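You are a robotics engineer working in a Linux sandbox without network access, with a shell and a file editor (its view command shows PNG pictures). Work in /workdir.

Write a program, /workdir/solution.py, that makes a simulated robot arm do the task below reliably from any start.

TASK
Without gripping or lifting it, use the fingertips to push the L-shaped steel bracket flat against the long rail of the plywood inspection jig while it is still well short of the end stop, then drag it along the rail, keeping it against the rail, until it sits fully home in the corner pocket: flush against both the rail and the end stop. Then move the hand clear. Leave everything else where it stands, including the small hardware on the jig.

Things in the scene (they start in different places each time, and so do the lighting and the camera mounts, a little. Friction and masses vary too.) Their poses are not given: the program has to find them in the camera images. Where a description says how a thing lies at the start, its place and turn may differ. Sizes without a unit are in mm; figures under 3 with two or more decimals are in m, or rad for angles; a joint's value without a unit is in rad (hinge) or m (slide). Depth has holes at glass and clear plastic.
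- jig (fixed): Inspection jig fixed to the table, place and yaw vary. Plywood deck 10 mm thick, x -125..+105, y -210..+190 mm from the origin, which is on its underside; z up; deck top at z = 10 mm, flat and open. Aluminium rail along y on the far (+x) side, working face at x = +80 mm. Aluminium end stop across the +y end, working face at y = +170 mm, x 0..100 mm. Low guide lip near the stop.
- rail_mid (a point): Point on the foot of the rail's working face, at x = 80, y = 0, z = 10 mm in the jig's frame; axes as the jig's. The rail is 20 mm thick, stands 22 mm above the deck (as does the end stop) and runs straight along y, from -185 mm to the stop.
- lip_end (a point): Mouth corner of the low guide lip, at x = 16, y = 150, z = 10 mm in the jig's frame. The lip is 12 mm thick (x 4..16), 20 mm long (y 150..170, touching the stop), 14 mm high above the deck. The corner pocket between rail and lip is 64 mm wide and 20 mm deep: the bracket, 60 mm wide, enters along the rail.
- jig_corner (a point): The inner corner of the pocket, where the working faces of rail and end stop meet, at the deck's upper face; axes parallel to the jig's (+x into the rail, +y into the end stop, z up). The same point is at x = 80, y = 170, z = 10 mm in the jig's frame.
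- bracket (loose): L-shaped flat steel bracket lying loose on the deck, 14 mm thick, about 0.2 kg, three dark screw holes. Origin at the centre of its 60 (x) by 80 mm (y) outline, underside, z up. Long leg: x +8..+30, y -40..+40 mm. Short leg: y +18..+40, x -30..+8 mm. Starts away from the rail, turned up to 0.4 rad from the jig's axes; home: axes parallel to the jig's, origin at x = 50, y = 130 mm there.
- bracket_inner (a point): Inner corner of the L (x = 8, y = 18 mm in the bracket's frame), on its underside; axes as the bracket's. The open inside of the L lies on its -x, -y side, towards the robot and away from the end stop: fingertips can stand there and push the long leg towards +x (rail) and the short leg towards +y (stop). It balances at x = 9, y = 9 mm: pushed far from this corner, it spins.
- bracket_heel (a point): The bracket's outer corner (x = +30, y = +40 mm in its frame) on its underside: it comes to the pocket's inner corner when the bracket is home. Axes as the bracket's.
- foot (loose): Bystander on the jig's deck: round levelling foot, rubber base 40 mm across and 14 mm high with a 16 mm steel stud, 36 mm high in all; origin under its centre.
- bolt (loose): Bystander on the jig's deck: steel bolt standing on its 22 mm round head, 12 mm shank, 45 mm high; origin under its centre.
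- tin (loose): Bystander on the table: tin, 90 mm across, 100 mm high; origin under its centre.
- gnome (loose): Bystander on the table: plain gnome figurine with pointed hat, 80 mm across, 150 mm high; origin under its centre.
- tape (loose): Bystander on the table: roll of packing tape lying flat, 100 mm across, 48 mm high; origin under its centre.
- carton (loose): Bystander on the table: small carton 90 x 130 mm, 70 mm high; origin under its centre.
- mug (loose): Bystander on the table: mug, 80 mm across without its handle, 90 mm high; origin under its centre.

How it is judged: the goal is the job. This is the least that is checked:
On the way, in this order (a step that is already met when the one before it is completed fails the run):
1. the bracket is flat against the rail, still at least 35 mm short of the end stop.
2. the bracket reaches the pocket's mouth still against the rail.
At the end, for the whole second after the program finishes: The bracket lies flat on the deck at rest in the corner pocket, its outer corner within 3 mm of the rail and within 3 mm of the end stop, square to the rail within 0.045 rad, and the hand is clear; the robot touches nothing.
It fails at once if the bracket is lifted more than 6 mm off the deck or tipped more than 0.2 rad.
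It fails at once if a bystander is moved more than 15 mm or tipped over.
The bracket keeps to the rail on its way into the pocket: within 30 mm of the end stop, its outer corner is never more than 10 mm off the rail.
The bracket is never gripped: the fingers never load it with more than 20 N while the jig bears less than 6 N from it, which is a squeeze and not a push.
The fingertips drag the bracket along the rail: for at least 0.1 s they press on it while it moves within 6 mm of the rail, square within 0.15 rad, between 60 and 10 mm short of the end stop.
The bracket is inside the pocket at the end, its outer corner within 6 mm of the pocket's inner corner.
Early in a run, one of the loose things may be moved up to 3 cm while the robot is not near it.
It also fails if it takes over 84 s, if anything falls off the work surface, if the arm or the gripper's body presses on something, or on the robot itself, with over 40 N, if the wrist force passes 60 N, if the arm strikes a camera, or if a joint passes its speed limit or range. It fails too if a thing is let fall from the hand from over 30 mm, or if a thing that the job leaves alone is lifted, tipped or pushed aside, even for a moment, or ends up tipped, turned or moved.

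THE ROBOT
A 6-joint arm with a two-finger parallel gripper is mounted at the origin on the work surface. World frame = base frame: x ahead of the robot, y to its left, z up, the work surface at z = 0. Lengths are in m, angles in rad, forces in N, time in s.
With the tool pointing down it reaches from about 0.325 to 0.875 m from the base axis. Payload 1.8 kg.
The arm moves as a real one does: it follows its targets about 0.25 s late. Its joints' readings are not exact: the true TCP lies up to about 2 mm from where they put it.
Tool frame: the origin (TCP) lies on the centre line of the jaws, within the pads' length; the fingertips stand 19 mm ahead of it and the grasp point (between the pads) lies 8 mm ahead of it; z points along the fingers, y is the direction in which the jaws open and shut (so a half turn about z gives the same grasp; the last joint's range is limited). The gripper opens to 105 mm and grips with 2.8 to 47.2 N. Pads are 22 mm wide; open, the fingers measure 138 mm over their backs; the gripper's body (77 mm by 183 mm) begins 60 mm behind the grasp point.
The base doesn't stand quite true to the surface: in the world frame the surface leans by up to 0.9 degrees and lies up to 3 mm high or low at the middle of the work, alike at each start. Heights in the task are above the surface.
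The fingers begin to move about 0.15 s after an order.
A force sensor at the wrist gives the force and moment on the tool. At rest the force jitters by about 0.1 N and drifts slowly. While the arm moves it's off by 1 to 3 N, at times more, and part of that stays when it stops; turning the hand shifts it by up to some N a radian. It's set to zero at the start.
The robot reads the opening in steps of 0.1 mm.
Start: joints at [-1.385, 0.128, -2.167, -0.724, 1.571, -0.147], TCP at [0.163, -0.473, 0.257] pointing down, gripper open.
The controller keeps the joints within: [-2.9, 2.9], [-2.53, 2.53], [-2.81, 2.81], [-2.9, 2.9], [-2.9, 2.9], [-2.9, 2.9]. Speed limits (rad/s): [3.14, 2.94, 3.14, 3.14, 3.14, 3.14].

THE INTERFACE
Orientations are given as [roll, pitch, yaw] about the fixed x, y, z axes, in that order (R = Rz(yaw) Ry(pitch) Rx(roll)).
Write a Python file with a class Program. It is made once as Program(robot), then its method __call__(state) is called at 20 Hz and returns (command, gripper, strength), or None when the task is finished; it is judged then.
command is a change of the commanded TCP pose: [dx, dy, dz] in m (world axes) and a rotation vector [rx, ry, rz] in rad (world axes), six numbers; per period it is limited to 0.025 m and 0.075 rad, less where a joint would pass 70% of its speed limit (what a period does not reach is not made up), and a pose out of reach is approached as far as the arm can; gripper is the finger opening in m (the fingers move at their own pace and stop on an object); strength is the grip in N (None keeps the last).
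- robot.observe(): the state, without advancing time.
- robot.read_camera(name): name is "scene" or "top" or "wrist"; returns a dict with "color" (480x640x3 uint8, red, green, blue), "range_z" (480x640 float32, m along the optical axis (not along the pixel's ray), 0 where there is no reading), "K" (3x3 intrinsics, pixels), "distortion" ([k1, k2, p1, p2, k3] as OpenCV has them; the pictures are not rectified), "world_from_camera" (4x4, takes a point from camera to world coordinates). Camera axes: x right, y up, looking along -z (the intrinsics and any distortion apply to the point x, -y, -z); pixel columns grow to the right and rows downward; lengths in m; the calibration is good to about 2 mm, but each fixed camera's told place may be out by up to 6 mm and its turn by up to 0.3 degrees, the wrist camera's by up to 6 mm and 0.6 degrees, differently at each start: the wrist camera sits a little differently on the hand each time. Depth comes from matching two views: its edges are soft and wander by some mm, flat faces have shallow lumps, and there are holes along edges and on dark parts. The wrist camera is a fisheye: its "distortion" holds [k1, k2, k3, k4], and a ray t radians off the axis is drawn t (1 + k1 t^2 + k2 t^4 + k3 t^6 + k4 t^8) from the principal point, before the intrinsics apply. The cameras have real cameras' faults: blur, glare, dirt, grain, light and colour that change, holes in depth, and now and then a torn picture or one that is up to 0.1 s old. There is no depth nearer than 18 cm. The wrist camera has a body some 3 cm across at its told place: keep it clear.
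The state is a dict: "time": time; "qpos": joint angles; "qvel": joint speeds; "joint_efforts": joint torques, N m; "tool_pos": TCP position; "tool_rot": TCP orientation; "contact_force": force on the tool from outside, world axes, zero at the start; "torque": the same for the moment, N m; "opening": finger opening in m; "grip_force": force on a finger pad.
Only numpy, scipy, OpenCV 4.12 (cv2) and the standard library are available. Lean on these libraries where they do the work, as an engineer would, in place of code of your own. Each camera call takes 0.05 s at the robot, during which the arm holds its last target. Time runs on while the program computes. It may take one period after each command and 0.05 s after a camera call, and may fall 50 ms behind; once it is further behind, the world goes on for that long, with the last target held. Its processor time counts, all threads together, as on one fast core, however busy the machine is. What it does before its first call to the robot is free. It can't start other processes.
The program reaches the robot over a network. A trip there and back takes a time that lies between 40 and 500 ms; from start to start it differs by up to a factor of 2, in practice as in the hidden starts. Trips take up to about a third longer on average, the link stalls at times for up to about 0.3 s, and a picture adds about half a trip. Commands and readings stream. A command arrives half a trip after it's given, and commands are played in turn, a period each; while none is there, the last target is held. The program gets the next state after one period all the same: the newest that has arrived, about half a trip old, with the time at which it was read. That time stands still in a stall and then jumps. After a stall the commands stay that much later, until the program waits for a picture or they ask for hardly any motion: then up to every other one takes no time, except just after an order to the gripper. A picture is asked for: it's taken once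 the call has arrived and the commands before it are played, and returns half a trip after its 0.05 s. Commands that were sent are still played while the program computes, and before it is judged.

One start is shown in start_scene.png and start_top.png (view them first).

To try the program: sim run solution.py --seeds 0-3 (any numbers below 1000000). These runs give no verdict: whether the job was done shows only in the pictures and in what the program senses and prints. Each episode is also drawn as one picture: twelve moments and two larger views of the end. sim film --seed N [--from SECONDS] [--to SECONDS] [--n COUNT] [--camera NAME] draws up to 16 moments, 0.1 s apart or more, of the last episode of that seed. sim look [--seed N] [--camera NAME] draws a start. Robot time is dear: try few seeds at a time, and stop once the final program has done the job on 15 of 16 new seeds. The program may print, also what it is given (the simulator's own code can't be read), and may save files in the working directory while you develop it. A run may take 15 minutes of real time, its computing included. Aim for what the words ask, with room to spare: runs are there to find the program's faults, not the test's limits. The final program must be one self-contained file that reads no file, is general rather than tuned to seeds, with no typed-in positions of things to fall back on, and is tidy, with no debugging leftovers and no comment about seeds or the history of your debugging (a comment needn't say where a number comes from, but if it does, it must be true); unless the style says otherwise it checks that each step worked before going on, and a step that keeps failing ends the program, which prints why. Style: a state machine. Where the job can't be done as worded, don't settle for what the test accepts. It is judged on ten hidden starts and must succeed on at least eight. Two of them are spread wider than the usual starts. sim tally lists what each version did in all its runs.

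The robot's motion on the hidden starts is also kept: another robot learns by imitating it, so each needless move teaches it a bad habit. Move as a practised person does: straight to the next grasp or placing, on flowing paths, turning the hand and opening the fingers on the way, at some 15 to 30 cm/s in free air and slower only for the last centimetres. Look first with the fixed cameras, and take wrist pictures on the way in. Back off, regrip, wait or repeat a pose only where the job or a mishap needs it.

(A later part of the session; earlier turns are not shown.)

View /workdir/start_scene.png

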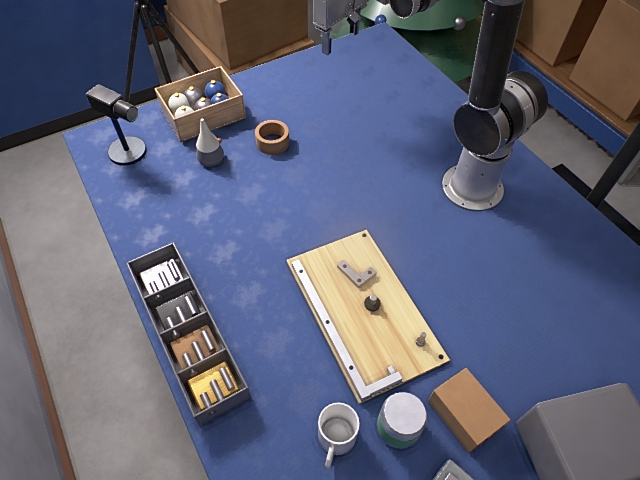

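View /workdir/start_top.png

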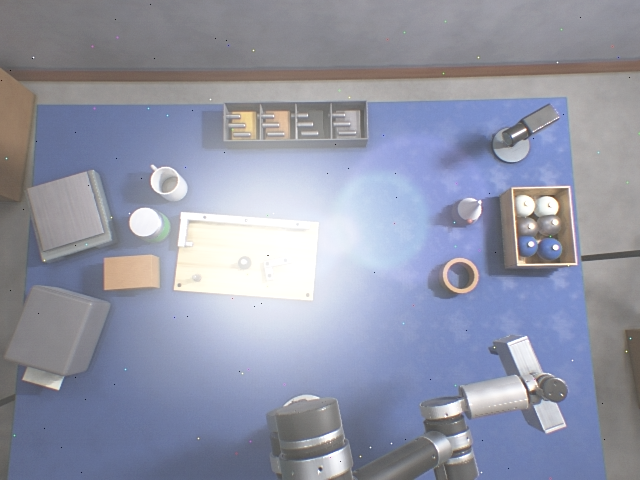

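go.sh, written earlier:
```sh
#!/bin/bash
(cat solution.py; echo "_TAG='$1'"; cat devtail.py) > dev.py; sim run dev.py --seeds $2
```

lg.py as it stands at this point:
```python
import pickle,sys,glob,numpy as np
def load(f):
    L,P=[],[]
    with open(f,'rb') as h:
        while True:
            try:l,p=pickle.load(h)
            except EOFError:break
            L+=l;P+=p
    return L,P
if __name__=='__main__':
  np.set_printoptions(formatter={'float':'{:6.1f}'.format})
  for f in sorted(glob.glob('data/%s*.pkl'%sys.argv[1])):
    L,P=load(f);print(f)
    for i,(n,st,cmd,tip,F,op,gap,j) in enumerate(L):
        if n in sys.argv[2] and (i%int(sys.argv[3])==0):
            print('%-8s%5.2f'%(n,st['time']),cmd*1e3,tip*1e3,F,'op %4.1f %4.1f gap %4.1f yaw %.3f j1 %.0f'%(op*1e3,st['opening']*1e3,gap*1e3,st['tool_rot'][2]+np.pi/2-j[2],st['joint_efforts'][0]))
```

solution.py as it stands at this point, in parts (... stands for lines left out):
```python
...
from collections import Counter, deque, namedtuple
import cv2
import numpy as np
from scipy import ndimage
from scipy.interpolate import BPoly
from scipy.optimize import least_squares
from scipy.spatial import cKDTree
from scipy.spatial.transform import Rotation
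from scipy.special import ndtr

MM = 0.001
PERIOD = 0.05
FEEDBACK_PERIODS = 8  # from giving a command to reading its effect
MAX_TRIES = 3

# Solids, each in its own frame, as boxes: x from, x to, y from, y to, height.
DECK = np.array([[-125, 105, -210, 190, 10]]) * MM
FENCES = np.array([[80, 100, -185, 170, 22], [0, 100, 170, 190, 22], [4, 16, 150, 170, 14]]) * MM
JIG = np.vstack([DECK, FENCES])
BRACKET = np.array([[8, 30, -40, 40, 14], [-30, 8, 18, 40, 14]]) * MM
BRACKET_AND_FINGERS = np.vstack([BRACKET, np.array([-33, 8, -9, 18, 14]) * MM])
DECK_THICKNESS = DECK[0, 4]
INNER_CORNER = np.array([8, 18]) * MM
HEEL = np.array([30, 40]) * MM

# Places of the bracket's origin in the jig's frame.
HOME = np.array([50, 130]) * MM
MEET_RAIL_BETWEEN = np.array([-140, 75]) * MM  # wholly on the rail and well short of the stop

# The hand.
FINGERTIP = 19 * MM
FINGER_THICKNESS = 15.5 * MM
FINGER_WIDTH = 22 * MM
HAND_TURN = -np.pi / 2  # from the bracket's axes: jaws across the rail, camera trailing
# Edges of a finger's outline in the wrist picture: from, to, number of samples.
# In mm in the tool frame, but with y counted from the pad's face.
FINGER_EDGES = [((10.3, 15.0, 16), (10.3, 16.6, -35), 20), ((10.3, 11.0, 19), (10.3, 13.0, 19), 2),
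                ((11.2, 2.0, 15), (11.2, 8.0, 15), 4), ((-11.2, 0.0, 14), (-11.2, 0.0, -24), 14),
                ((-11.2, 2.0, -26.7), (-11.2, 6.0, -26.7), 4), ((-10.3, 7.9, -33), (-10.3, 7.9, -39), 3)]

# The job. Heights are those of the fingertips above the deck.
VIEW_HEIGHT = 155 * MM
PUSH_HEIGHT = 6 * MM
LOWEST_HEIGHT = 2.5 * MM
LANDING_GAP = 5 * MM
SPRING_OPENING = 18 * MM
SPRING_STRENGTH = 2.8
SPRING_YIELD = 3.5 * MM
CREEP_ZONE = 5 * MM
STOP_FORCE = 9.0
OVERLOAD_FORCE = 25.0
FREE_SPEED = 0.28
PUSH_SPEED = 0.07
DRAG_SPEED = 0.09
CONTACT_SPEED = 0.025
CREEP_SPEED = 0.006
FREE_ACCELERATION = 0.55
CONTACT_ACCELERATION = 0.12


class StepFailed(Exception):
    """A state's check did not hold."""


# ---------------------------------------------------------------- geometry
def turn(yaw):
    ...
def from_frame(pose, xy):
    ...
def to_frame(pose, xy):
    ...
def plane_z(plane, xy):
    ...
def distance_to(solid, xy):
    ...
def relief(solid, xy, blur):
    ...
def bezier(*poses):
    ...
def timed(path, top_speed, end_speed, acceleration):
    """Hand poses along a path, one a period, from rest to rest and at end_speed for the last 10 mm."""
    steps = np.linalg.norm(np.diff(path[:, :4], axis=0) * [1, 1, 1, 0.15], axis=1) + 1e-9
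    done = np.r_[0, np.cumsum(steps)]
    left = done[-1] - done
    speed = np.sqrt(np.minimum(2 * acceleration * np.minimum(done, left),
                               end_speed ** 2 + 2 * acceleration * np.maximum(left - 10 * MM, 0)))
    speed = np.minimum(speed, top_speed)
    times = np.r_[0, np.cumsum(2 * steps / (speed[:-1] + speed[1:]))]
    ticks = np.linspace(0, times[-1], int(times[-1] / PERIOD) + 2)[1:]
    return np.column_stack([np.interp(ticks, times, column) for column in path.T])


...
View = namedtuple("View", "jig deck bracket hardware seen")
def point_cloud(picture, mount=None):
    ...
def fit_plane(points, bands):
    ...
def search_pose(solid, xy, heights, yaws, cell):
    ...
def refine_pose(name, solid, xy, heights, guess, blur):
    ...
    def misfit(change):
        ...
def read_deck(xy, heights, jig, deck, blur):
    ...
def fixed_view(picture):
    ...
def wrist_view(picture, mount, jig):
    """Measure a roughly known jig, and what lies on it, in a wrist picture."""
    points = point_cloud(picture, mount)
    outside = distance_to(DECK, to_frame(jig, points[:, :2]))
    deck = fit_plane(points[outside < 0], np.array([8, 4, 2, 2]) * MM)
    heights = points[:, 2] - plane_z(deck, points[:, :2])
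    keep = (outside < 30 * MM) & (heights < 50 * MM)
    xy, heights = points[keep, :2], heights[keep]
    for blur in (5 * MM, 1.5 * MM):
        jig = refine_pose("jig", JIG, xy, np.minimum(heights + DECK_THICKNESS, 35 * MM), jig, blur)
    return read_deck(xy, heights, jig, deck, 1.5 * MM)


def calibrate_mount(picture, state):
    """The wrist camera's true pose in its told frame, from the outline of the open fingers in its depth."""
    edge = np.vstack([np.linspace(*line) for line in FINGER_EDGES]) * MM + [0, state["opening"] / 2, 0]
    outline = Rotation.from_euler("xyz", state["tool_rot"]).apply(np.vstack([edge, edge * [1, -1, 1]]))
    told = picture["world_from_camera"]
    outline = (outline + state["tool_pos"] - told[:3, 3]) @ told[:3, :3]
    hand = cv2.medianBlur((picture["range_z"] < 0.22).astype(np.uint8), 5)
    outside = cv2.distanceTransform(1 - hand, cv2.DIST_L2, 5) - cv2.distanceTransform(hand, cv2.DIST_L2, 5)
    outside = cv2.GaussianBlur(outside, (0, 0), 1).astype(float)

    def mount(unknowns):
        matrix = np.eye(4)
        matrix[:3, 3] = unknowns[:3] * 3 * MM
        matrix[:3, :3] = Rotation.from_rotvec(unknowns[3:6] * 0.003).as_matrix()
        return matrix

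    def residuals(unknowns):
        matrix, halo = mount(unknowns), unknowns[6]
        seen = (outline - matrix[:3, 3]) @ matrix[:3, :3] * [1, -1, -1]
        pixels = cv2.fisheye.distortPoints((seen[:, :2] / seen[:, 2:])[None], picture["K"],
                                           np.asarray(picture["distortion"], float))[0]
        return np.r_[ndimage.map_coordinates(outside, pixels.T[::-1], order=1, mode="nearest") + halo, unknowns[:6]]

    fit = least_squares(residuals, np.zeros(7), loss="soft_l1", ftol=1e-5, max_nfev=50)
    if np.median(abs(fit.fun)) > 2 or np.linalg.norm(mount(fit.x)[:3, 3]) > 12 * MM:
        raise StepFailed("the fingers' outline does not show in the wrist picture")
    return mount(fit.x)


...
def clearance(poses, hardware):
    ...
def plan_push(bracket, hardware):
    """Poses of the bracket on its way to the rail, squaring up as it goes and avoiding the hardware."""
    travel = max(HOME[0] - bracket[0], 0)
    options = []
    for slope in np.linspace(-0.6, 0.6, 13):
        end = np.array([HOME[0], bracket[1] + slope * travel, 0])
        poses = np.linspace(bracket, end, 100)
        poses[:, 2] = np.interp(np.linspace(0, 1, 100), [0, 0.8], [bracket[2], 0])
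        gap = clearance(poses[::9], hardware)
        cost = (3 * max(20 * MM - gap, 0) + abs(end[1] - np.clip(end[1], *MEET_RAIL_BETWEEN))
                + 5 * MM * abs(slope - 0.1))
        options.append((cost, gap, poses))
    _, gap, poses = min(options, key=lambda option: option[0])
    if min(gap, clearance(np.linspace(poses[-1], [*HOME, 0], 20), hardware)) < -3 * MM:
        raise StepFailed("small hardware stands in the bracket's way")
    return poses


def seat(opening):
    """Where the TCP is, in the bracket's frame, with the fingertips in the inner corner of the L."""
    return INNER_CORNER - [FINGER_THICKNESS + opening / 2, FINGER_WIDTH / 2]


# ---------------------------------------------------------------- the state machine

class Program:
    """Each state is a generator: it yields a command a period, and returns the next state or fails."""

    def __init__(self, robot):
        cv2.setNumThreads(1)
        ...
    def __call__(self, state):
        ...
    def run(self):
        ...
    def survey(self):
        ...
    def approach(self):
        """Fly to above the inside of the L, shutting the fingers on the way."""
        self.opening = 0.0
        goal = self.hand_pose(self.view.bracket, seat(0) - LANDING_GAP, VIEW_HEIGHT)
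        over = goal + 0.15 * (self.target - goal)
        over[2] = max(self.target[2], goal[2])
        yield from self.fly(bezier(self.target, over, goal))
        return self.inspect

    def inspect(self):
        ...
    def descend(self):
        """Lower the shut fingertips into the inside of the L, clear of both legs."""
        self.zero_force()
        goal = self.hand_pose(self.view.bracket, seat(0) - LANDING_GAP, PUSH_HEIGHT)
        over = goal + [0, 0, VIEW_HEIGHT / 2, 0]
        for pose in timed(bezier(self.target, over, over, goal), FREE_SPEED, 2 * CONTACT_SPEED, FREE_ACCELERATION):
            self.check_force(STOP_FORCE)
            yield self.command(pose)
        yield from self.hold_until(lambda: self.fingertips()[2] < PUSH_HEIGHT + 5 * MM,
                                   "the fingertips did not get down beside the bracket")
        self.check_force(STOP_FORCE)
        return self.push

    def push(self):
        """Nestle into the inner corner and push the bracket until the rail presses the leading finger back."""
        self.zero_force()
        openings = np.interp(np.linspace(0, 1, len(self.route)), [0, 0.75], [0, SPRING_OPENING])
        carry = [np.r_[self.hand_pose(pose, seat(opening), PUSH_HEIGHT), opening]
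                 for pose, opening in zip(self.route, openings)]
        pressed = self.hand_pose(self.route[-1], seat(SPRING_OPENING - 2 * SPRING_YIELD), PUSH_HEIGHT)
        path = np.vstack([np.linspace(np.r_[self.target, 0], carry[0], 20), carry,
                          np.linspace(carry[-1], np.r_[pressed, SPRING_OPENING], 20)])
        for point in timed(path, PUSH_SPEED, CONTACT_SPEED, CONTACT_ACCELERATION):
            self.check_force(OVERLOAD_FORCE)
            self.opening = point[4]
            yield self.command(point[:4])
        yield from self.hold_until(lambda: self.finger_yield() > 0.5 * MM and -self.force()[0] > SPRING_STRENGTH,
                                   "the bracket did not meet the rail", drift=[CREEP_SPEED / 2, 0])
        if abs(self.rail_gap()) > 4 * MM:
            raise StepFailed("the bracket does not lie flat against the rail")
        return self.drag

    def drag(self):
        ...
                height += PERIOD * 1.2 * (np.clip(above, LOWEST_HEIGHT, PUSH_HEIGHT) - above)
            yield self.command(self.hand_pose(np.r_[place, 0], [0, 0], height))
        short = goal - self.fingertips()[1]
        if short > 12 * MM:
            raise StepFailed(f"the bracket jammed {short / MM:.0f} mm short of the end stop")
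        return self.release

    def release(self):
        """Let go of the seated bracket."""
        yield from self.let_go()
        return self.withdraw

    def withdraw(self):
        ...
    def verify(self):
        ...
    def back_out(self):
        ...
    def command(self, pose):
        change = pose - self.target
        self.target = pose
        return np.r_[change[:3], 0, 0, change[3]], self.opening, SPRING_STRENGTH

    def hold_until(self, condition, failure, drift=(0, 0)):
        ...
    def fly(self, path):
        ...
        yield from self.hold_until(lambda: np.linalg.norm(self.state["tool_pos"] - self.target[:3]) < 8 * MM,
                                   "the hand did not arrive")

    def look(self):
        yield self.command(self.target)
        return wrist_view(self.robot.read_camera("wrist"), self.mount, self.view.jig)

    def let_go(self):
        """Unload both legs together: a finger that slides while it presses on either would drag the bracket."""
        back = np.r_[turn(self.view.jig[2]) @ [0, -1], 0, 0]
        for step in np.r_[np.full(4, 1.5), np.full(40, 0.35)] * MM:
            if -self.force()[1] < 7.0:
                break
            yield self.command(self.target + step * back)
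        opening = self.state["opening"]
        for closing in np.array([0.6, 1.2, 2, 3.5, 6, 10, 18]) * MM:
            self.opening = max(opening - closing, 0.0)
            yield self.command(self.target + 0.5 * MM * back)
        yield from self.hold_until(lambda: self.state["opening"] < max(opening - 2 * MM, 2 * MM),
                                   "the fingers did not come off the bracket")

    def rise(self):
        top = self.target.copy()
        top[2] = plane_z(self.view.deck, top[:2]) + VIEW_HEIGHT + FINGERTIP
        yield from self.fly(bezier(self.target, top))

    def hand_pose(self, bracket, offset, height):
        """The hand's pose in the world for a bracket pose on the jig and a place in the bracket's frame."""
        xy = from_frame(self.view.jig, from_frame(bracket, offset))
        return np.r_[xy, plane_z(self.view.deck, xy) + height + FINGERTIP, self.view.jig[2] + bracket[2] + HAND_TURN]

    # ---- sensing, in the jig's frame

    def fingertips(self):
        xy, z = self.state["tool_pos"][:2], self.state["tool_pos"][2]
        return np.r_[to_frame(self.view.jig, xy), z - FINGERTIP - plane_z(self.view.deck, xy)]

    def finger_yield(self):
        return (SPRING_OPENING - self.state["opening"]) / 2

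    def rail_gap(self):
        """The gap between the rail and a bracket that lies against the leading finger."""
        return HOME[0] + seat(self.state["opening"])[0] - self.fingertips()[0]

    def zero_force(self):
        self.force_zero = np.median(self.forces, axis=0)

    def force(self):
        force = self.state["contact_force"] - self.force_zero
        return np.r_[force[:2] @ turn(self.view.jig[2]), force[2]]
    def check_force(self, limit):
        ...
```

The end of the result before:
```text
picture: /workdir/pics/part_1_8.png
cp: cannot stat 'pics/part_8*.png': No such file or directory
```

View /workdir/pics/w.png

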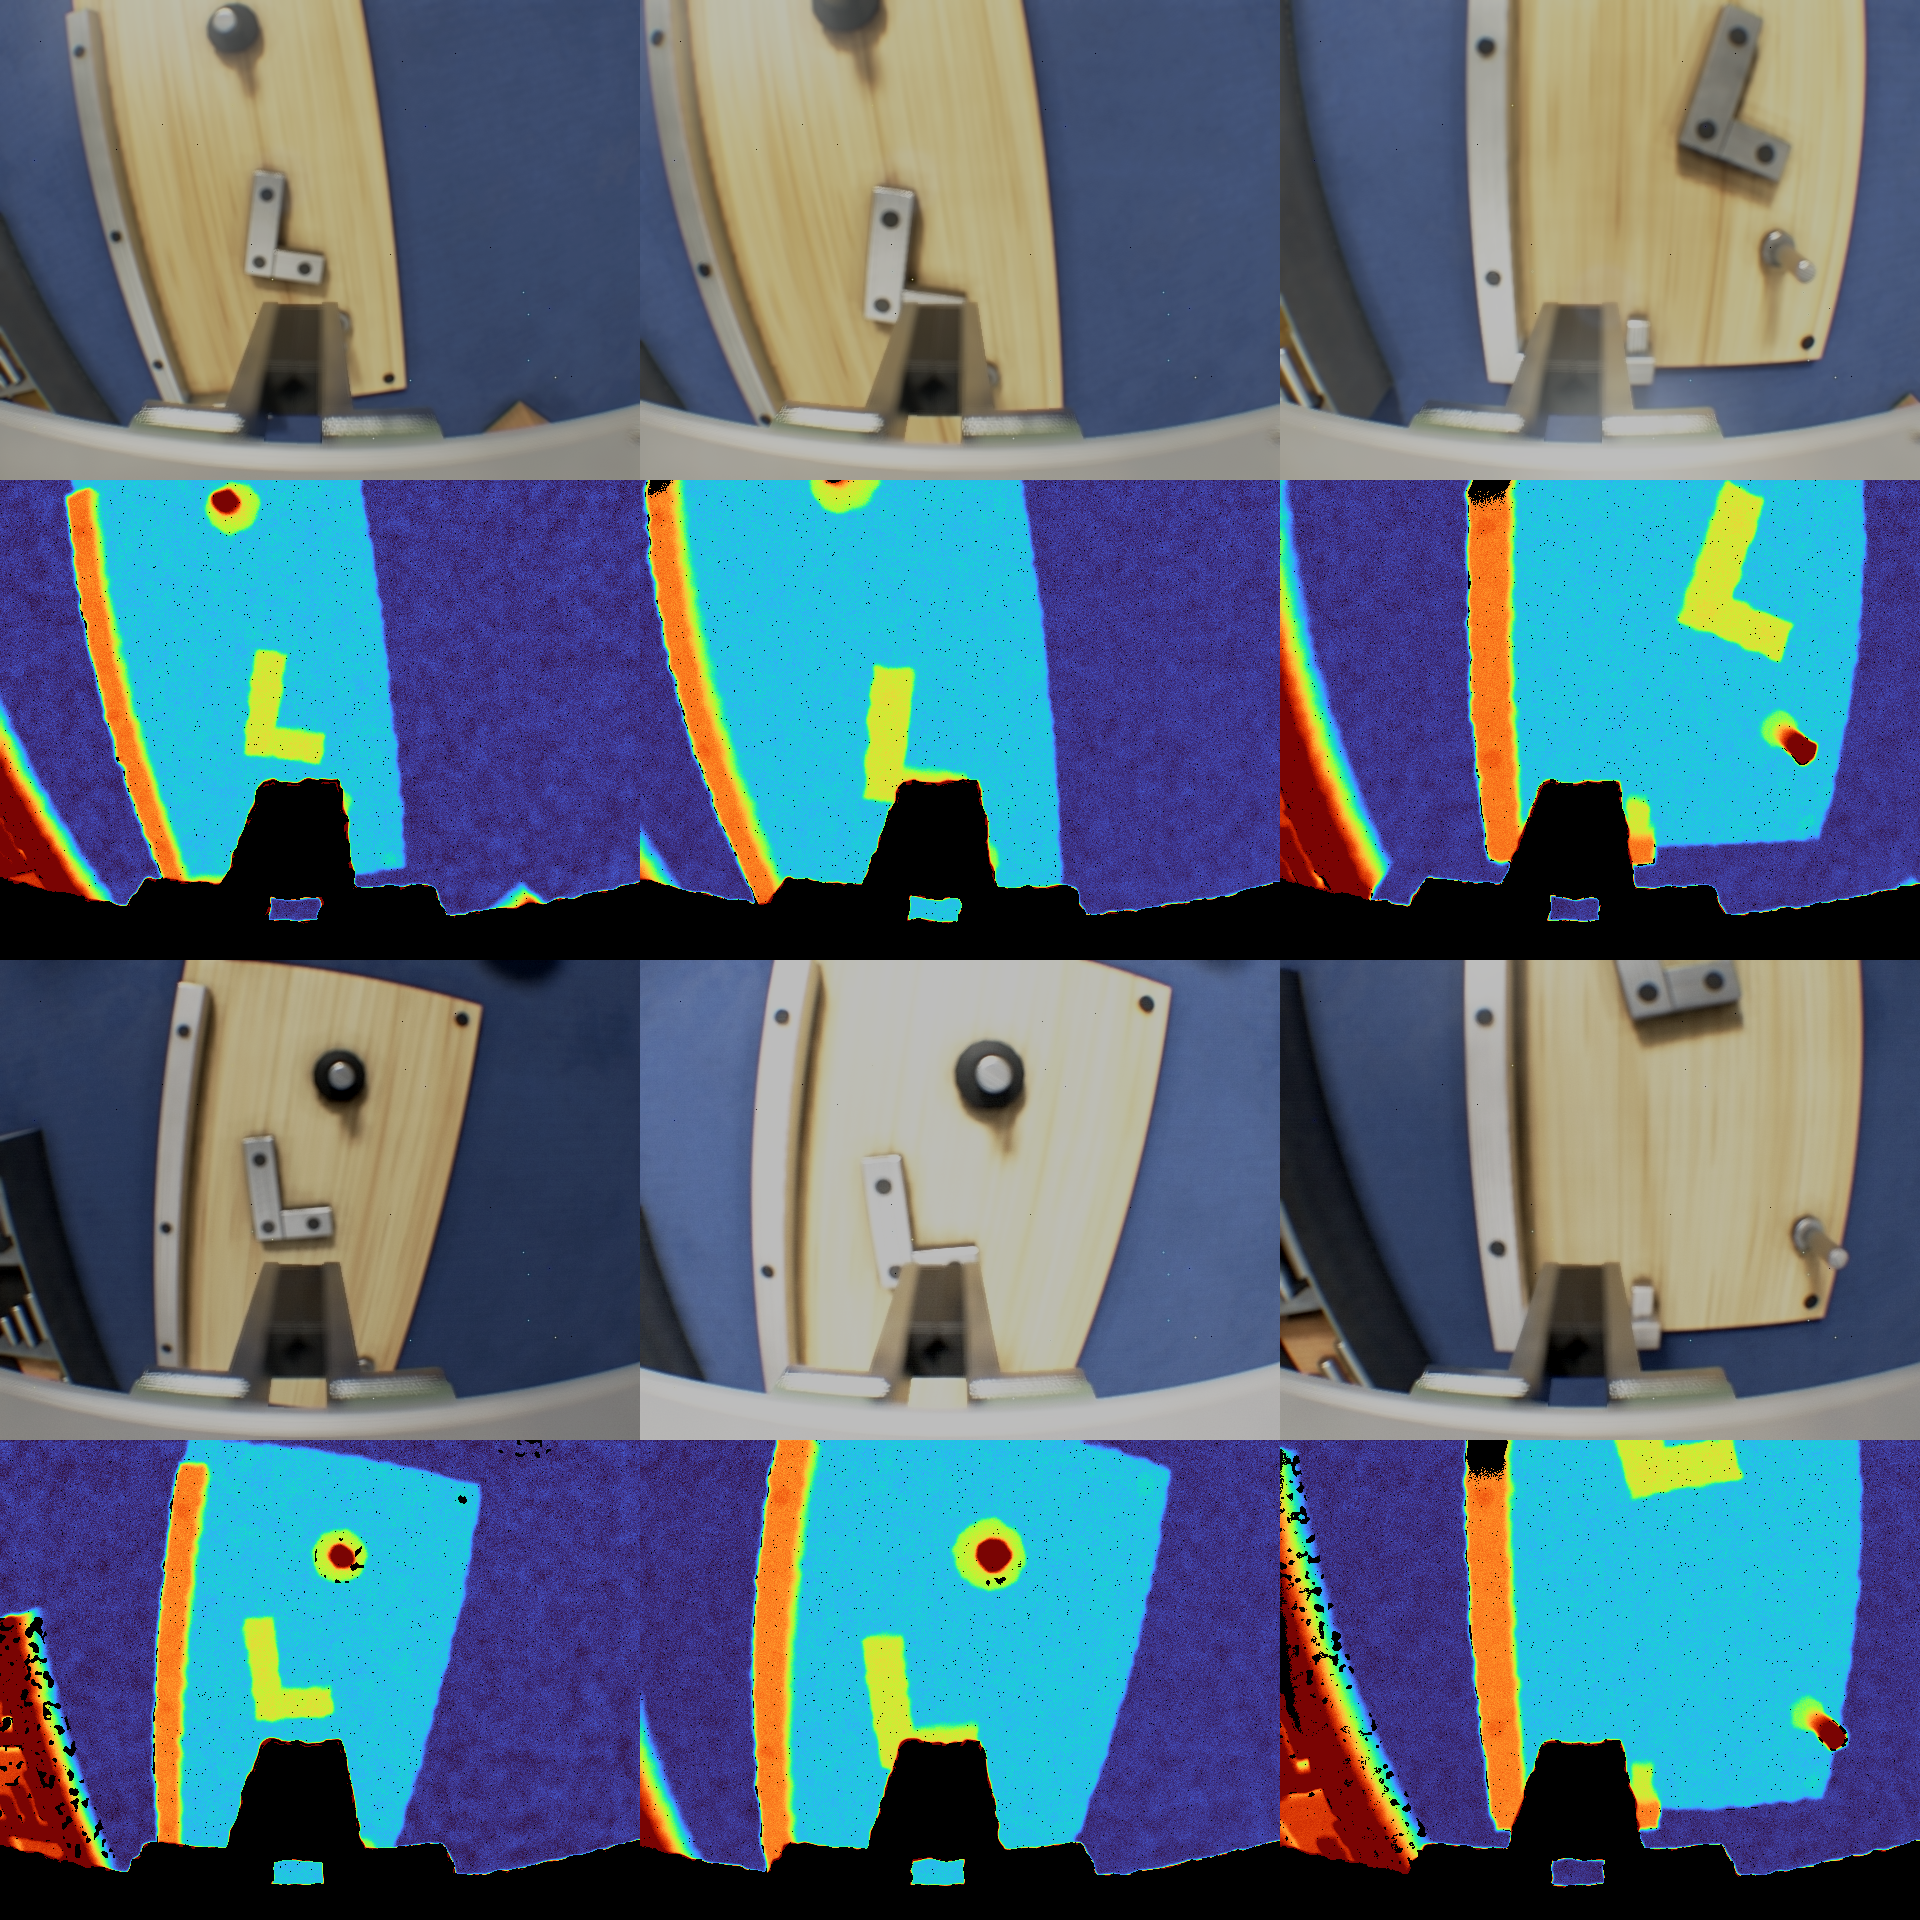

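```bash
cd /workdir; python3 - <<'E'
s=open('solution.py').read()
def rep(a,b):
    global s
    assert s.count(a)==1,(a,s.count(a)); s=s.replace(a,b)
def between(a,b,new):
    global s
    i=s.index(a);j=s.index(b,i);s=s[:i]+new+s[j:]
rep("FEEDBACK_PERIODS = 8  # from giving a command to reading its effect\n","")
rep("[-33, 8, -9, 18, 14]","[-36, 8, -9, 18, 14]")
rep("FINGER_THICKNESS = 15.5","FINGER_THICKNESS = 15")
rep("camera trailing\n","camera trailing\nDEAD_BAND = 7.5 * MM  # a reversed target moves this far before the loaded arm follows it\n")
between("PUSH_HEIGHT = ","FREE_SPEED =",'''PUSH_HEIGHT = 5 * MM
LOWEST_HEIGHT = 3 * MM
SPRING_OPENING = 22 * MM
PRESSED_OPENING = 13 * MM
SPRING_STRENGTH = 2.8
SHUT_STRENGTH = 15.0
SKEW = 0.06  # turn of the hand on the rail: keeps the trailing finger from wedging on the short leg
# Places of the TCP in the bracket's frame: in the inner corner, and with the shut fingers clear of both legs.
SEAT = INNER_CORNER - [FINGER_THICKNESS + PRESSED_OPENING / 2, FINGER_WIDTH / 2]
LANDING = SEAT - [0, 6.5 * MM]
CREEP_ZONE = 3 * MM
TOUCH_FORCE = 9.0
JAM_FORCE = 25.0
''')
rep("CREEP_SPEED = 0.006","CREEP_SPEED = 0.007")
rep("np.diff(path[:, :4], axis=0)","np.diff(path, axis=0)")
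between("def seat(opening)","# ---------------------------------------------------------------- the state","")
rep("seat(0) - LANDING_GAP, VIEW","LANDING, VIEW");rep("seat(0) - LANDING_GAP, PUSH","LANDING, PUSH")
s=s.replace("check_force(STOP_FORCE)","check_force(TOUCH_FORCE)")
rep("slope * travel, 0])","slope * travel, SKEW])");rep("[bracket[2], 0])","[bracket[2], SKEW])")
between("    for blur in (5 * MM, 1.5 * MM):","def calibrate_mount",'''    from_table = np.minimum(heights + DECK_THICKNESS, 35 * MM)
    rough = refine_pose("jig", JIG, xy, from_table, jig, 5 * MM)
    view = read_deck(xy, heights, rough, deck, 1.5 * MM)
    # A bracket beside a fence would pull the fit towards itself, so the fine fit leaves it out.
    bare = distance_to(BRACKET, to_frame(view.bracket, to_frame(rough, xy))) > 4 * MM
    jig = refine_pose("jig", JIG, xy[bare], from_table[bare], rough, 1.5 * MM)
    place, hardware, seen = (to_frame(jig, from_frame(rough, local))
                             for local in (view.bracket[:2], view.hardware, view.seen))
    return View(jig, deck, np.r_[place, view.bracket[2] + rough[2] - jig[2]], hardware, seen)


''')
between("        openings = np.interp(","    def release(self)",'''        travelled = np.linalg.norm(self.route[:, :2] - self.route[0, :2], axis=1)
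        places = SEAT + np.outer(np.exp(-travelled / (3 * MM)), LANDING - SEAT)
        path = np.array([self.hand_pose(pose, place, PUSH_HEIGHT) for pose, place in zip(self.route, places)])
        for pose in timed(path, PUSH_SPEED, CONTACT_SPEED, CONTACT_ACCELERATION):
            self.check_force(JAM_FORCE)
            if np.linalg.norm(pose[:2] - path[0, :2]) > 5 * MM:
                self.opening = SPRING_OPENING
            yield self.command(pose)
        self.opening = SPRING_OPENING
        yield from self.hold_until(self.pressing_on_rail, "the bracket did not meet the rail",
                                   drift=[CREEP_SPEED / 3, 0])
        yield from self.hold_until(lambda: abs(self.rail_gap()) < 3.5 * MM,
                                   "the bracket does not lie flat against the rail")
        return self.drag

    def drag(self):
        """Slide along the rail, steering by the finger's yield, until the end stop pushes back."""
        goal = from_frame(np.r_[HOME, SKEW], SEAT)[1]
        place = to_frame(self.view.jig, self.target[:2])
        height, speed = PUSH_HEIGHT, 0.0
        friction = deque([0.0], maxlen=15)
        while True:
            short, resistance = goal - self.fingertips()[1], -self.force()[1]
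            if short > 12 * MM:
                friction.append(resistance)
            elif resistance > max(TOUCH_FORCE, np.median(friction) + TOUCH_FORCE / 2):
                return self.release
            self.check_force(JAM_FORCE)
            if short < -15 * MM or place[1] > goal + 30 * MM:
                raise StepFailed("the bracket did not meet the end stop")
            if abs(self.rail_gap()) > 7 * MM:
                raise StepFailed("the fingers lost the bracket or the rail")
            to_creep = max(goal - CREEP_ZONE - place[1], 0)
            speed = min(speed + CONTACT_ACCELERATION * PERIOD, DRAG_SPEED, CREEP_SPEED + to_creep / 0.35)
            if to_creep > 0 or not self.stalled:
                sideways = STEERING_GAIN * (self.state["opening"] - PRESSED_OPENING) / 2
                place += PERIOD * np.array([sideways, speed])
                height += PERIOD * self.climb_rate()
            yield self.command(self.hand_pose(np.r_[place, SKEW], [0, 0], height))

''')
rep("CONTACT_ACCELERATION = 0.12\n","CONTACT_ACCELERATION = 0.15\nSTEERING_GAIN = 1.2\n")
rep("return np.r_[change[:3], 0, 0, change[3]], self.opening, SPRING_STRENGTH","return np.r_[change[:3], 0, 0, change[3]], self.opening, SPRING_STRENGTH if self.opening else SHUT_STRENGTH")
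between("    def let_go(self)","    def hand_pose",'''    def climb_rate(self):
        """Bear down lightly, since a rising finger takes the bracket with it, but keep off the deck."""
        room = self.fingertips()[2] - LOWEST_HEIGHT
        sink = np.interp(self.force()[2], [0, 2], [4 * MM, 0])
        return -min(sink, STEERING_GAIN * room)

    def let_go(self):
        """Ease off the short leg before shutting the jaws: a finger that slides under load drags the bracket."""
        back = np.r_[turn(self.view.jig[2]) @ [0, -1], 0, 0]
        eased = 0.0
        while (load := -self.force()[1]) > 4 and eased < 3 * DEAD_BAND:
            if eased < DEAD_BAND:
                step = min(2.5 * MM, DEAD_BAND - eased)
            else:
                step = 0.0 if self.stalled else PERIOD * min(0.45 * MM * (load + 2), CREEP_SPEED)
            eased += step
            yield self.command(self.target + step * back)
        self.opening = 0.0
        loose = max(self.state["opening"] - 2 * MM, 2 * MM)
        yield from self.hold_until(lambda: self.state["opening"] < loose, "the fingers did not come off the bracket")

    def rise(self):
        """Go up, leaning away from the rail."""
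        aside = self.target + np.r_[turn(self.view.jig[2]) @ [-6 * MM, 0], 6 * MM, 0]
        top = aside.copy()
        top[2] = plane_z(self.view.deck, top[:2]) + VIEW_HEIGHT + FINGERTIP
        yield from self.fly(bezier(self.target, aside, aside, top))

''')
between("    def finger_yield","    def zero_force",'''    def pressing_on_rail(self):
        return self.state["opening"] < SPRING_OPENING - MM and -self.force()[0] > SPRING_STRENGTH

    def rail_gap(self):
        """The gap between the rail and a bracket that lies against the leading finger."""
        finger_back = self.fingertips()[0] + self.state["opening"] / 2 + FINGER_THICKNESS
        return HOME[0] + INNER_CORNER[0] - finger_back

''')
open('solution.py','w').write(s)
E
cat > sm.py <<'E'
from lg import *
import solution as S
np.set_printoptions(precision=1,suppress=True,linewidth=200)
for f in sorted(glob.glob('data/%s*.pkl'%sys.argv[1])):
    L,P=load(f);m=S.calibrate_mount(P[0][1],P[0][2])
    fv=[]
    for n,c,_ in P:
        if n!='wrist':
            try: fv.append(S.fixed_view(c))
            except S.StepFailed as e: print('  ',n,e)
    j=np.mean([v.jig for v in fv],0); W=[S.wrist_view(c,m,j) for n,c,_ in P[1:] if n=='wrist'];w=W[0]
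    print(f[5:-4],'deck %.1f %.1f'%tuple(S.plane_z(v.deck,[.6,0])*1e3 for v in(w,W[-1])),'jig-coarse',(w.jig-j)*1e3,'br',w.bracket*1e3,'moved',[(w.bracket-v.bracket)[:2]*1e3 for v in fv],'clear %.0f'%(1e3*S.clearance(S.plan_push(w.bracket,w.hardware),w.hardware)),'end',[np.r_[S.HOME+S.HEEL-S.from_frame(v.bracket,S.HEEL),v.bracket[2]]*1e3 for v in W[1:]])
    o=''
    for n in['push','drag','release']:
        l=[x for x in L if x[0]==n]
        if not l: continue
        z=np.array([x[3][2] for x in l])*1e3;F=np.array([x[4] for x in l]);op=np.array([x[1]['opening'] for x in l])*1e3;g=np.array([x[6] for x in l])*1e3
        k=8 if n=='push' else 0
        o+='   %s %.1fs z %.1f..%.1f F%.0f'%(n,l[-1][1]['time']-l[0][1]['time'],z[k:].min(),z[k:].max(),np.linalg.norm(F,axis=1).max())
        if n=='drag':o+=' y0 %.0f rise %.1f Fz%.1f op %.0f..%.0f gap %.1f..%.1f Fy~%.1f'%(l[0][3][1]*1e3,(z-np.minimum.accumulate(z)).max(),F[:,2].min(),op[8:].min(),op[8:].max(),g.min(),g.max(),np.median(F[:,1]))
        if n=='release':o+=' ystop %.1f'%max(x[3][1]*1e3 for x in l)
    print(o)
E
python3 sm.py a; ./go.sh b 8,5,10,16; python3 sm.py b; python3 lg.py b release 2
```

```text
a_52545 deck 7.2 5.2 jig-coarse [-4.6  4.6  1.7] br [ -82.8 -148.9 -422.6] moved [array([ 3.8, -4.6]), array([2.9, 2. ])] clear inf end [array([ -0.9, 215.9, -11.3]), array([0.6, 3.8, 4.9]), array([ 0.3,  4. , -3. ]), array([ -0.4,   3.3, -12.6]), array([ 0.3,  2.5, -5.1]), array([ 0. ,  1.6, -3.7])]
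   push 29.9s z 4.6..10.8 F7   drag 27.7s z 4.5..6.9 F22 y0 -129 rise 1.9 Fz-2.8 op 6..18 gap -2.3..0.0 Fy~-3.1   release 17.8s z 4.6..6.2 F26 ystop 136.9
a_59046 deck 8.9 8.2 jig-coarse [ 0.1  2.  11.3] br [ -0.5 -42.8 240.9] moved [array([-0.3, -2.3]), array([3.3, 5.2])] clear 51 end [array([-0. ,  1.2,  6.2])]
   push 2.1s z 6.0..7.3 F8   drag 3.9s z 4.4..6.9 F11 y0 -31 rise 0.1 Fz1.9 op 10..13 gap -2.5..-1.9 Fy~-4.2   release 1.6s z 4.3..4.6 F21 ystop 137.2
seed 8: ran (19.53 s, 0.42 s of it while the program computed)
  peaks (forces smoothed over 0.04 s; joint_speed as a share of its limit): {'wrist_N': 41.24, 'joint_speed': 0.32}
  printed:
    id b_52545
    the bracket is home: -0.5 mm from the rail, 0.8 mm from the stop, turned -0.009 rad
seed 5: ran (17.56 s, 0.41 s of it while the program computed)
  peaks (forces smoothed over 0.04 s; joint_speed as a share of its limit): {'wrist_N': 35.58, 'joint_speed': 0.32}
  printed:
    top camera: nothing in view matches the bracket
    id b_51562
    the bracket is home: -0.2 mm from the rail, 1.1 mm from the stop, turned -0.012 rad
seed 10: ran (17.25 s, 0.45 s of it while the program computed)
  peaks (forces smoothed over 0.04 s; joint_speed as a share of its limit): {'wrist_N': 42.99, 'joint_speed': 0.24}
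  printed:
    id b_57882
    the bracket is home: -0.5 mm from the rail, 1.4 mm from the stop, turned -0.018 rad
seed 16: ran (16.57 s, 0.4 s of it while the program computed)
  peaks (forces smoothed over 0.04 s; joint_speed as a share of its limit): {'wrist_N': 35.81, 'joint_speed': 0.23}
  printed:
    id b_59780
    the bracket is home: -0.1 mm from the rail, 0.7 mm from the stop, turned -0.005 rad
seed 5 drawn, picture: /workdir/pics/film_14_5.png
seed 8 drawn, picture: /workdir/pics/film_14_8.png
seed 10 drawn, picture: /workdir/pics/film_14_10.png
seed 16 drawn, picture: /workdir/pics/film_14_16.png
4 run
   top nothing in view matches the bracket
b_51562 deck 8.9 8.0 jig-coarse [ 1.7  2.3 -7.2] br [  13.7 -141.5 -175.2] moved [array([ 0.9, -0.3])] clear 88 end [array([ -0.1,   1.2, -11.6])]
   push 1.6s z 5.4..6.8 F2   drag 5.0s z 2.4..5.8 F10 y0 -133 rise 2.8 Fz-2.5 op 4..21 gap 1.0..1.8 Fy~-1.3   release 1.6s z 2.2..3.0 F36 ystop 136.7
b_52545 deck 7.2 5.2 jig-coarse [-4.4  4.5 -0.1] br [ -82.9 -149.2 -424.4] moved [array([ 3.7, -5. ]), array([2.9, 1.6])] clear inf end [array([ 0.1,  0.6, -6.1])]
   push 3.1s z 3.4..9.0 F7   drag 4.7s z 3.2..7.3 F17 y0 -131 rise 4.1 Fz-3.1 op 4..22 gap 0.8..1.6 Fy~-3.6   release 1.8s z 3.4..4.3 F42 ystop 135.8
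b_57882 deck 6.2 6.0 jig-coarse [-0.9  0.3 10.3] br [-48.8  24.3 713.1] moved [array([-0.2, -1.2]), array([ 2.5, -2.2])] clear 49 end [array([ -0. ,   1.4, -16.1])]
   push 3.0s z 6.0..7.6 F6   drag 3.0s z 3.9..6.0 F11 y0 40 rise 0.1 Fz0.4 op 11..16 gap -0.5..-0.1 Fy~-1.6   release 1.6s z 3.6..4.0 F43 ystop 135.4
b_59780 deck 7.0 6.3 jig-coarse [ 3.9  3.  10.6] br [-44.6  54.8 239.1] moved [array([-1.7,  3.4]), array([1.1, 0.3])] clear inf end [array([ 0. ,  0.6, -5.6])]
   push 2.5s z 5.6..6.5 F7   drag 2.7s z 5.2..5.7 F10 y0 70 rise 0.0 Fz1.1 op 9..14 gap 1.1..1.2 Fy~-2.9   release 1.8s z 5.0..5.3 F36 ystop 135.5
data/b_51562.pkl
release 12.65 [  36.4  137.1    3.1] [  35.8  136.5    2.9] [  -5.5  -10.3   -0.8] op 22.0 10.8 gap  1.8 yaw 0.061 j1 17
release 12.75 [  36.4  134.3    3.1] [  35.9  136.6    3.0] [  -5.5  -12.2   -0.8] op 22.0 10.7 gap  1.8 yaw 0.060 j1 19
release 12.85 [  36.4  133.6    3.0] [  35.9  136.6    2.9] [  -5.4  -14.3   -0.6] op 22.0 10.6 gap  1.8 yaw 0.060 j1 20
release 12.92 [  36.4  132.9    3.0] [  36.0  136.7    2.9] [  -5.4  -15.7   -0.8] op 22.0 10.4 gap  1.8 yaw 0.059 j1 21
release 13.03 [  36.4  132.2    3.0] [  35.9  136.7    2.9] [  -5.3  -16.4   -0.8] op 22.0 10.4 gap  1.8 yaw 0.059 j1 16
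release 13.15 [  36.4  131.5    3.0] [  35.9  136.7    2.9] [  -5.5  -16.3   -0.9] op 22.0 10.4 gap  1.9 yaw 0.059 j1 3
release 13.24 [  36.4  130.8    3.0] [  36.0  136.7    2.9] [  -5.1  -17.6   -1.0] op 22.0 10.6 gap  1.8 yaw 0.063 j1 -2
release 13.35 [  36.4  130.1    3.0] [  36.0  136.6    2.9] [  -5.3  -15.5   -1.1] op 22.0 10.4 gap  1.8 yaw 0.065 j1 -4
release 13.45 [  36.4  129.6    3.0] [  36.0  136.4    2.9] [  -5.5   -8.8   -1.3] op 22.0 10.4 gap  1.8 yaw 0.067 j1 -7
release 13.54 [  36.4  129.1    3.0] [  36.0  136.4    2.9] [  -5.8   -6.5   -1.4] op 22.0 10.3 gap  1.8 yaw 0.068 j1 -8
release 13.64 [  36.4  128.8    3.0] [  36.1  136.3    2.9] [  -5.9   -4.5   -1.5] op 22.0 10.3 gap  1.7 yaw 0.069 j1 -9
release 13.75 [  36.4  128.8    3.0] [  36.2  136.2    2.9] [  -5.9   -2.2   -1.6] op  0.0 10.2 gap  1.7 yaw 0.070 j1 -10
release 13.85 [  36.4  128.8    3.0] [  36.2  136.1    2.9] [  -6.2   -0.1   -1.7] op  0.0 10.1 gap  1.8 yaw 0.071 j1 -12
release 13.95 [  36.4  128.8    3.0] [  35.3  136.0    2.3] [ -28.8   -1.2    9.5] op  0.0 12.6 gap  1.4 yaw 0.071 j1 -14
release 14.03 [  36.4  128.8    3.0] [  34.9  136.0    2.2] [ -30.2   -0.9   19.5] op  0.0 13.4 gap  1.4 yaw 0.072 j1 -15
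release 14.15 [  36.4  128.8    3.0] [  35.5  135.9    2.5] [   0.3   -0.2    0.4] op  0.0 10.7 gap  2.2 yaw 0.073 j1 -13
data/b_52545.pkl
release 14.12 [  36.1  138.4   -0.1] [  37.0  135.3    4.3] [  -4.6  -10.0    1.0] op 22.0  9.0 gap  1.5 yaw 0.058 j1 17
release 14.21 [  36.1  133.4   -0.1] [  37.1  135.4    3.9] [  -4.5  -11.9    2.0] op 22.0  8.9 gap  1.5 yaw 0.058 j1 18
release 14.32 [  36.1  132.7   -0.1] [  37.4  135.5    3.8] [  -4.1  -14.4    4.7] op 22.0  8.2 gap  1.5 yaw 0.057 j1 19
release 14.42 [  36.1  132.0   -0.1] [  37.7  135.6    3.8] [  -4.2  -16.4    6.1] op 22.0  7.7 gap  1.5 yaw 0.056 j1 21
release 14.53 [  36.1  131.3   -0.1] [  37.9  135.7    3.7] [  -3.9  -18.5    8.3] op 22.0  7.2 gap  1.5 yaw 0.055 j1 22
release 14.62 [  36.1  130.6   -0.1] [  38.0  135.8    3.7] [  -4.0  -19.4   10.2] op 22.0  7.0 gap  1.6 yaw 0.055 j1 18
release 14.72 [  36.1  129.9   -0.1] [  38.0  135.7    3.7] [  -4.0  -19.4   10.3] op 22.0  7.0 gap  1.5 yaw 0.055 j1 8
release 14.75 [  36.1  129.5   -0.1] [  38.0  135.8    3.7] [  -4.0  -19.4   10.2] op 22.0  7.0 gap  1.6 yaw 0.055 j1 5
release 14.92 [  36.1  128.8   -0.1] [  38.0  135.7    3.7] [  -3.9  -20.1    7.0] op 22.0  7.0 gap  1.5 yaw 0.061 j1 -3
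release 15.03 [  36.1  128.1   -0.2] [  38.1  135.5    3.7] [  -4.3  -13.8    6.7] op 22.0  6.8 gap  1.5 yaw 0.063 j1 -4
release 15.12 [  36.1  127.5   -0.2] [  38.1  135.5    3.8] [  -4.5  -10.5    6.2] op 22.0  6.8 gap  1.5 yaw 0.064 j1 -7
release 15.21 [  36.1  127.0   -0.2] [  38.2  135.4    3.8] [  -4.5   -8.9    3.5] op 22.0  6.7 gap  1.5 yaw 0.065 j1 -8
release 15.32 [  36.1  126.6   -0.2] [  38.3  135.3    3.8] [  -4.7   -6.5    3.5] op 22.0  6.6 gap  1.4 yaw 0.066 j1 -9
release 15.43 [  36.1  126.3   -0.2] [  38.3  135.2    3.8] [  -4.9   -4.2    3.5] op 22.0  6.5 gap  1.5 yaw 0.067 j1 -10
release 15.52 [  36.1  126.3   -0.2] [  38.3  135.2    3.8] [  -5.0   -2.2    3.4] op  0.0  6.4 gap  1.5 yaw 0.067 j1 -11
release 15.61 [  36.1  126.3   -0.2] [  38.4  135.1    3.8] [  -5.2   -0.4    0.5] op  0.0  6.2 gap  1.5 yaw 0.068 j1 -12
release 15.72 [  36.1  126.3   -0.2] [  38.4  135.1    3.8] [  -5.2    0.9    0.5] op  0.0  6.1 gap  1.5 yaw 0.069 j1 -13
release 15.82 [  36.1  126.3   -0.2] [  37.0  135.0    3.4] [ -29.8   -0.3   28.3] op  0.0  9.8 gap  1.1 yaw 0.069 j1 -16
release 15.92 [  36.1  126.3   -0.2] [  36.9  135.0    3.4] [ -29.4   -0.3   28.6] op  0.0 10.0 gap  1.1 yaw 0.070 j1 -16
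data/b_57882.pkl
release 12.31 [  37.8  139.0    3.7] [  37.5  135.2    4.0] [  -4.6  -10.2    3.4] op 22.0 11.8 gap -0.4 yaw 0.056 j1 19
release 12.39 [  37.8  134.0    3.6] [  37.8  135.3    3.9] [  -4.5  -11.5    4.0] op 22.0 11.2 gap -0.3 yaw 0.055 j1 20
release 12.51 [  37.8  133.3    3.6] [  38.1  135.3    3.9] [  -4.5  -13.9    4.6] op 22.0 10.4 gap -0.3 yaw 0.054 j1 21
release 12.61 [  37.8  132.6    3.6] [  38.3  135.4    4.0] [  -4.3  -15.0    4.6] op 22.0 10.1 gap -0.3 yaw 0.054 j1 21
release 12.69 [  37.8  131.9    3.6] [  38.3  135.4    3.9] [  -4.3  -15.0    4.7] op 22.0 10.1 gap -0.3 yaw 0.054 j1 14
release 12.81 [  37.8  131.2    3.5] [  38.3  135.4    3.9] [  -4.1  -15.3    4.9] op 22.0 10.1 gap -0.3 yaw 0.055 j1 4
release 12.87 [  37.8  130.5    3.5] [  38.3  135.4    3.9] [  -4.0  -16.0    4.8] op 22.0 10.1 gap -0.3 yaw 0.056 j1 2
release 12.96 [  37.8  130.2    3.5] [  38.3  135.3    3.9] [  -4.1  -15.5    5.0] op 22.0 10.1 gap -0.3 yaw 0.059 j1 -1
release 13.09 [  37.8  129.8    3.5] [  38.3  135.3    3.9] [  -4.4  -15.0    4.8] op 22.0 10.1 gap -0.4 yaw 0.061 j1 -3
release 13.21 [  37.8  129.3    3.5] [  38.4  135.1    3.9] [  -4.7   -8.6    4.3] op 22.0 10.0 gap -0.4 yaw 0.062 j1 -6
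release 13.30 [  37.8  128.9    3.5] [  38.4  135.1    4.0] [  -4.7   -7.2    4.3] op 22.0 10.0 gap -0.4 yaw 0.063 j1 -7
release 13.40 [  37.8  128.5    3.5] [  38.5  135.1    3.9] [  -4.8   -5.1    4.0] op 22.0  9.8 gap -0.4 yaw 0.064 j1 -8
release 13.49 [  37.8  128.2    3.5] [  38.4  135.0    3.9] [  -4.8   -4.6    3.9] op 22.0  9.8 gap -0.4 yaw 0.064 j1 -8
release 13.60 [  37.8  128.2    3.5] [  38.5  135.0    4.0] [  -4.8   -3.2    3.9] op  0.0  9.7 gap -0.4 yaw 0.065 j1 -9
release 13.68 [  37.8  128.2    3.5] [  38.5  135.0    3.9] [  -5.1   -2.0    3.8] op  0.0  9.7 gap -0.4 yaw 0.065 j1 -10
release 13.81 [  37.8  128.2    3.5] [  37.7  134.9    3.6] [ -29.2   -3.3   31.5] op  0.0 12.1 gap -0.7 yaw 0.065 j1 -12
release 13.90 [  37.8  128.2    3.5] [  37.6  134.9    3.6] [ -29.0   -3.8   31.5] op  0.0 12.1 gap -0.7 yaw 0.066 j1 -12
data/b_59780.pkl
release 11.37 [  35.4  139.6    4.5] [  35.0  135.1    5.2] [  -5.3   -9.2    1.5] op 22.0 13.8 gap  1.1 yaw 0.056 j1 18
release 11.47 [  35.4  134.6    4.5] [  34.9  135.2    5.2] [  -5.1  -10.9    1.5] op 22.0 13.9 gap  1.1 yaw 0.055 j1 20
release 11.57 [  35.4  134.0    4.5] [  34.9  135.3    5.2] [  -5.0  -12.8    1.8] op 22.0 13.9 gap  1.1 yaw 0.055 j1 21
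release 11.67 [  35.4  133.3    4.5] [  34.9  135.4    5.2] [  -5.1  -14.5    1.7] op 22.0 13.9 gap  1.1 yaw 0.054 j1 22
release 11.77 [  35.4  132.6    4.4] [  34.9  135.5    5.3] [  -4.9  -16.3    1.8] op 22.0 14.0 gap  1.1 yaw 0.053 j1 23
release 11.86 [  35.4  131.9    4.4] [  35.0  135.5    5.2] [  -4.8  -16.5    3.3] op 22.0 13.7 gap  1.2 yaw 0.053 j1 19
release 11.97 [  35.4  131.2    4.4] [  35.3  135.5    5.2] [  -4.9  -15.9    4.9] op 22.0 13.1 gap  1.2 yaw 0.053 j1 8
release 12.07 [  35.4  130.5    4.4] [  35.3  135.4    5.2] [  -5.0  -16.7    4.9] op 22.0 13.1 gap  1.2 yaw 0.056 j1 3
release 12.16 [  35.4  129.8    4.4] [  35.3  135.4    5.2] [  -5.0  -17.7    4.8] op 22.0 13.1 gap  1.2 yaw 0.058 j1 -0
release 12.27 [  35.4  129.1    4.4] [  35.3  135.4    5.2] [  -4.9  -17.1    5.0] op 22.0 13.1 gap  1.1 yaw 0.060 j1 -3
release 12.34 [  35.4  128.4    4.4] [  35.3  135.3    5.2] [  -5.2  -12.4    5.2] op 22.0 13.1 gap  1.2 yaw 0.061 j1 -3
release 12.47 [  35.4  127.9    4.4] [  35.3  135.2    5.2] [  -5.5   -8.9    5.2] op 22.0 13.1 gap  1.1 yaw 0.062 j1 -6
release 12.57 [  35.4  127.5    4.4] [  35.3  135.1    5.2] [  -5.5   -6.4    5.3] op 22.0 13.1 gap  1.1 yaw 0.063 j1 -7
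release 12.59 [  35.4  127.3    4.4] [  35.3  135.1    5.2] [  -5.6   -6.5    5.2] op 22.0 13.1 gap  1.1 yaw 0.064 j1 -7
release 12.78 [  35.4  127.3    4.4] [  35.4  135.0    5.1] [  -5.7   -3.0    5.2] op  0.0 13.0 gap  1.1 yaw 0.065 j1 -9
release 12.87 [  35.4  127.3    4.4] [  35.4  134.9    5.2] [  -6.0   -1.1    5.2] op  0.0 13.0 gap  1.1 yaw 0.066 j1 -10
release 12.93 [  35.4  127.3    4.4] [  35.4  134.9    5.2] [  -5.9    0.0    5.3] op  0.0 12.8 gap  1.1 yaw 0.066 j1 -11
release 13.07 [  35.4  127.3    4.4] [  35.1  134.8    5.0] [ -30.1    0.3   20.3] op  0.0 14.2 gap  0.8 yaw 0.067 j1 -14
release 13.18 [  35.4  127.3    4.4] [  35.6  134.8    5.2] [   1.1   -1.3    0.7] op  0.0 11.9 gap  1.5 yaw 0.068 j1 -14
```

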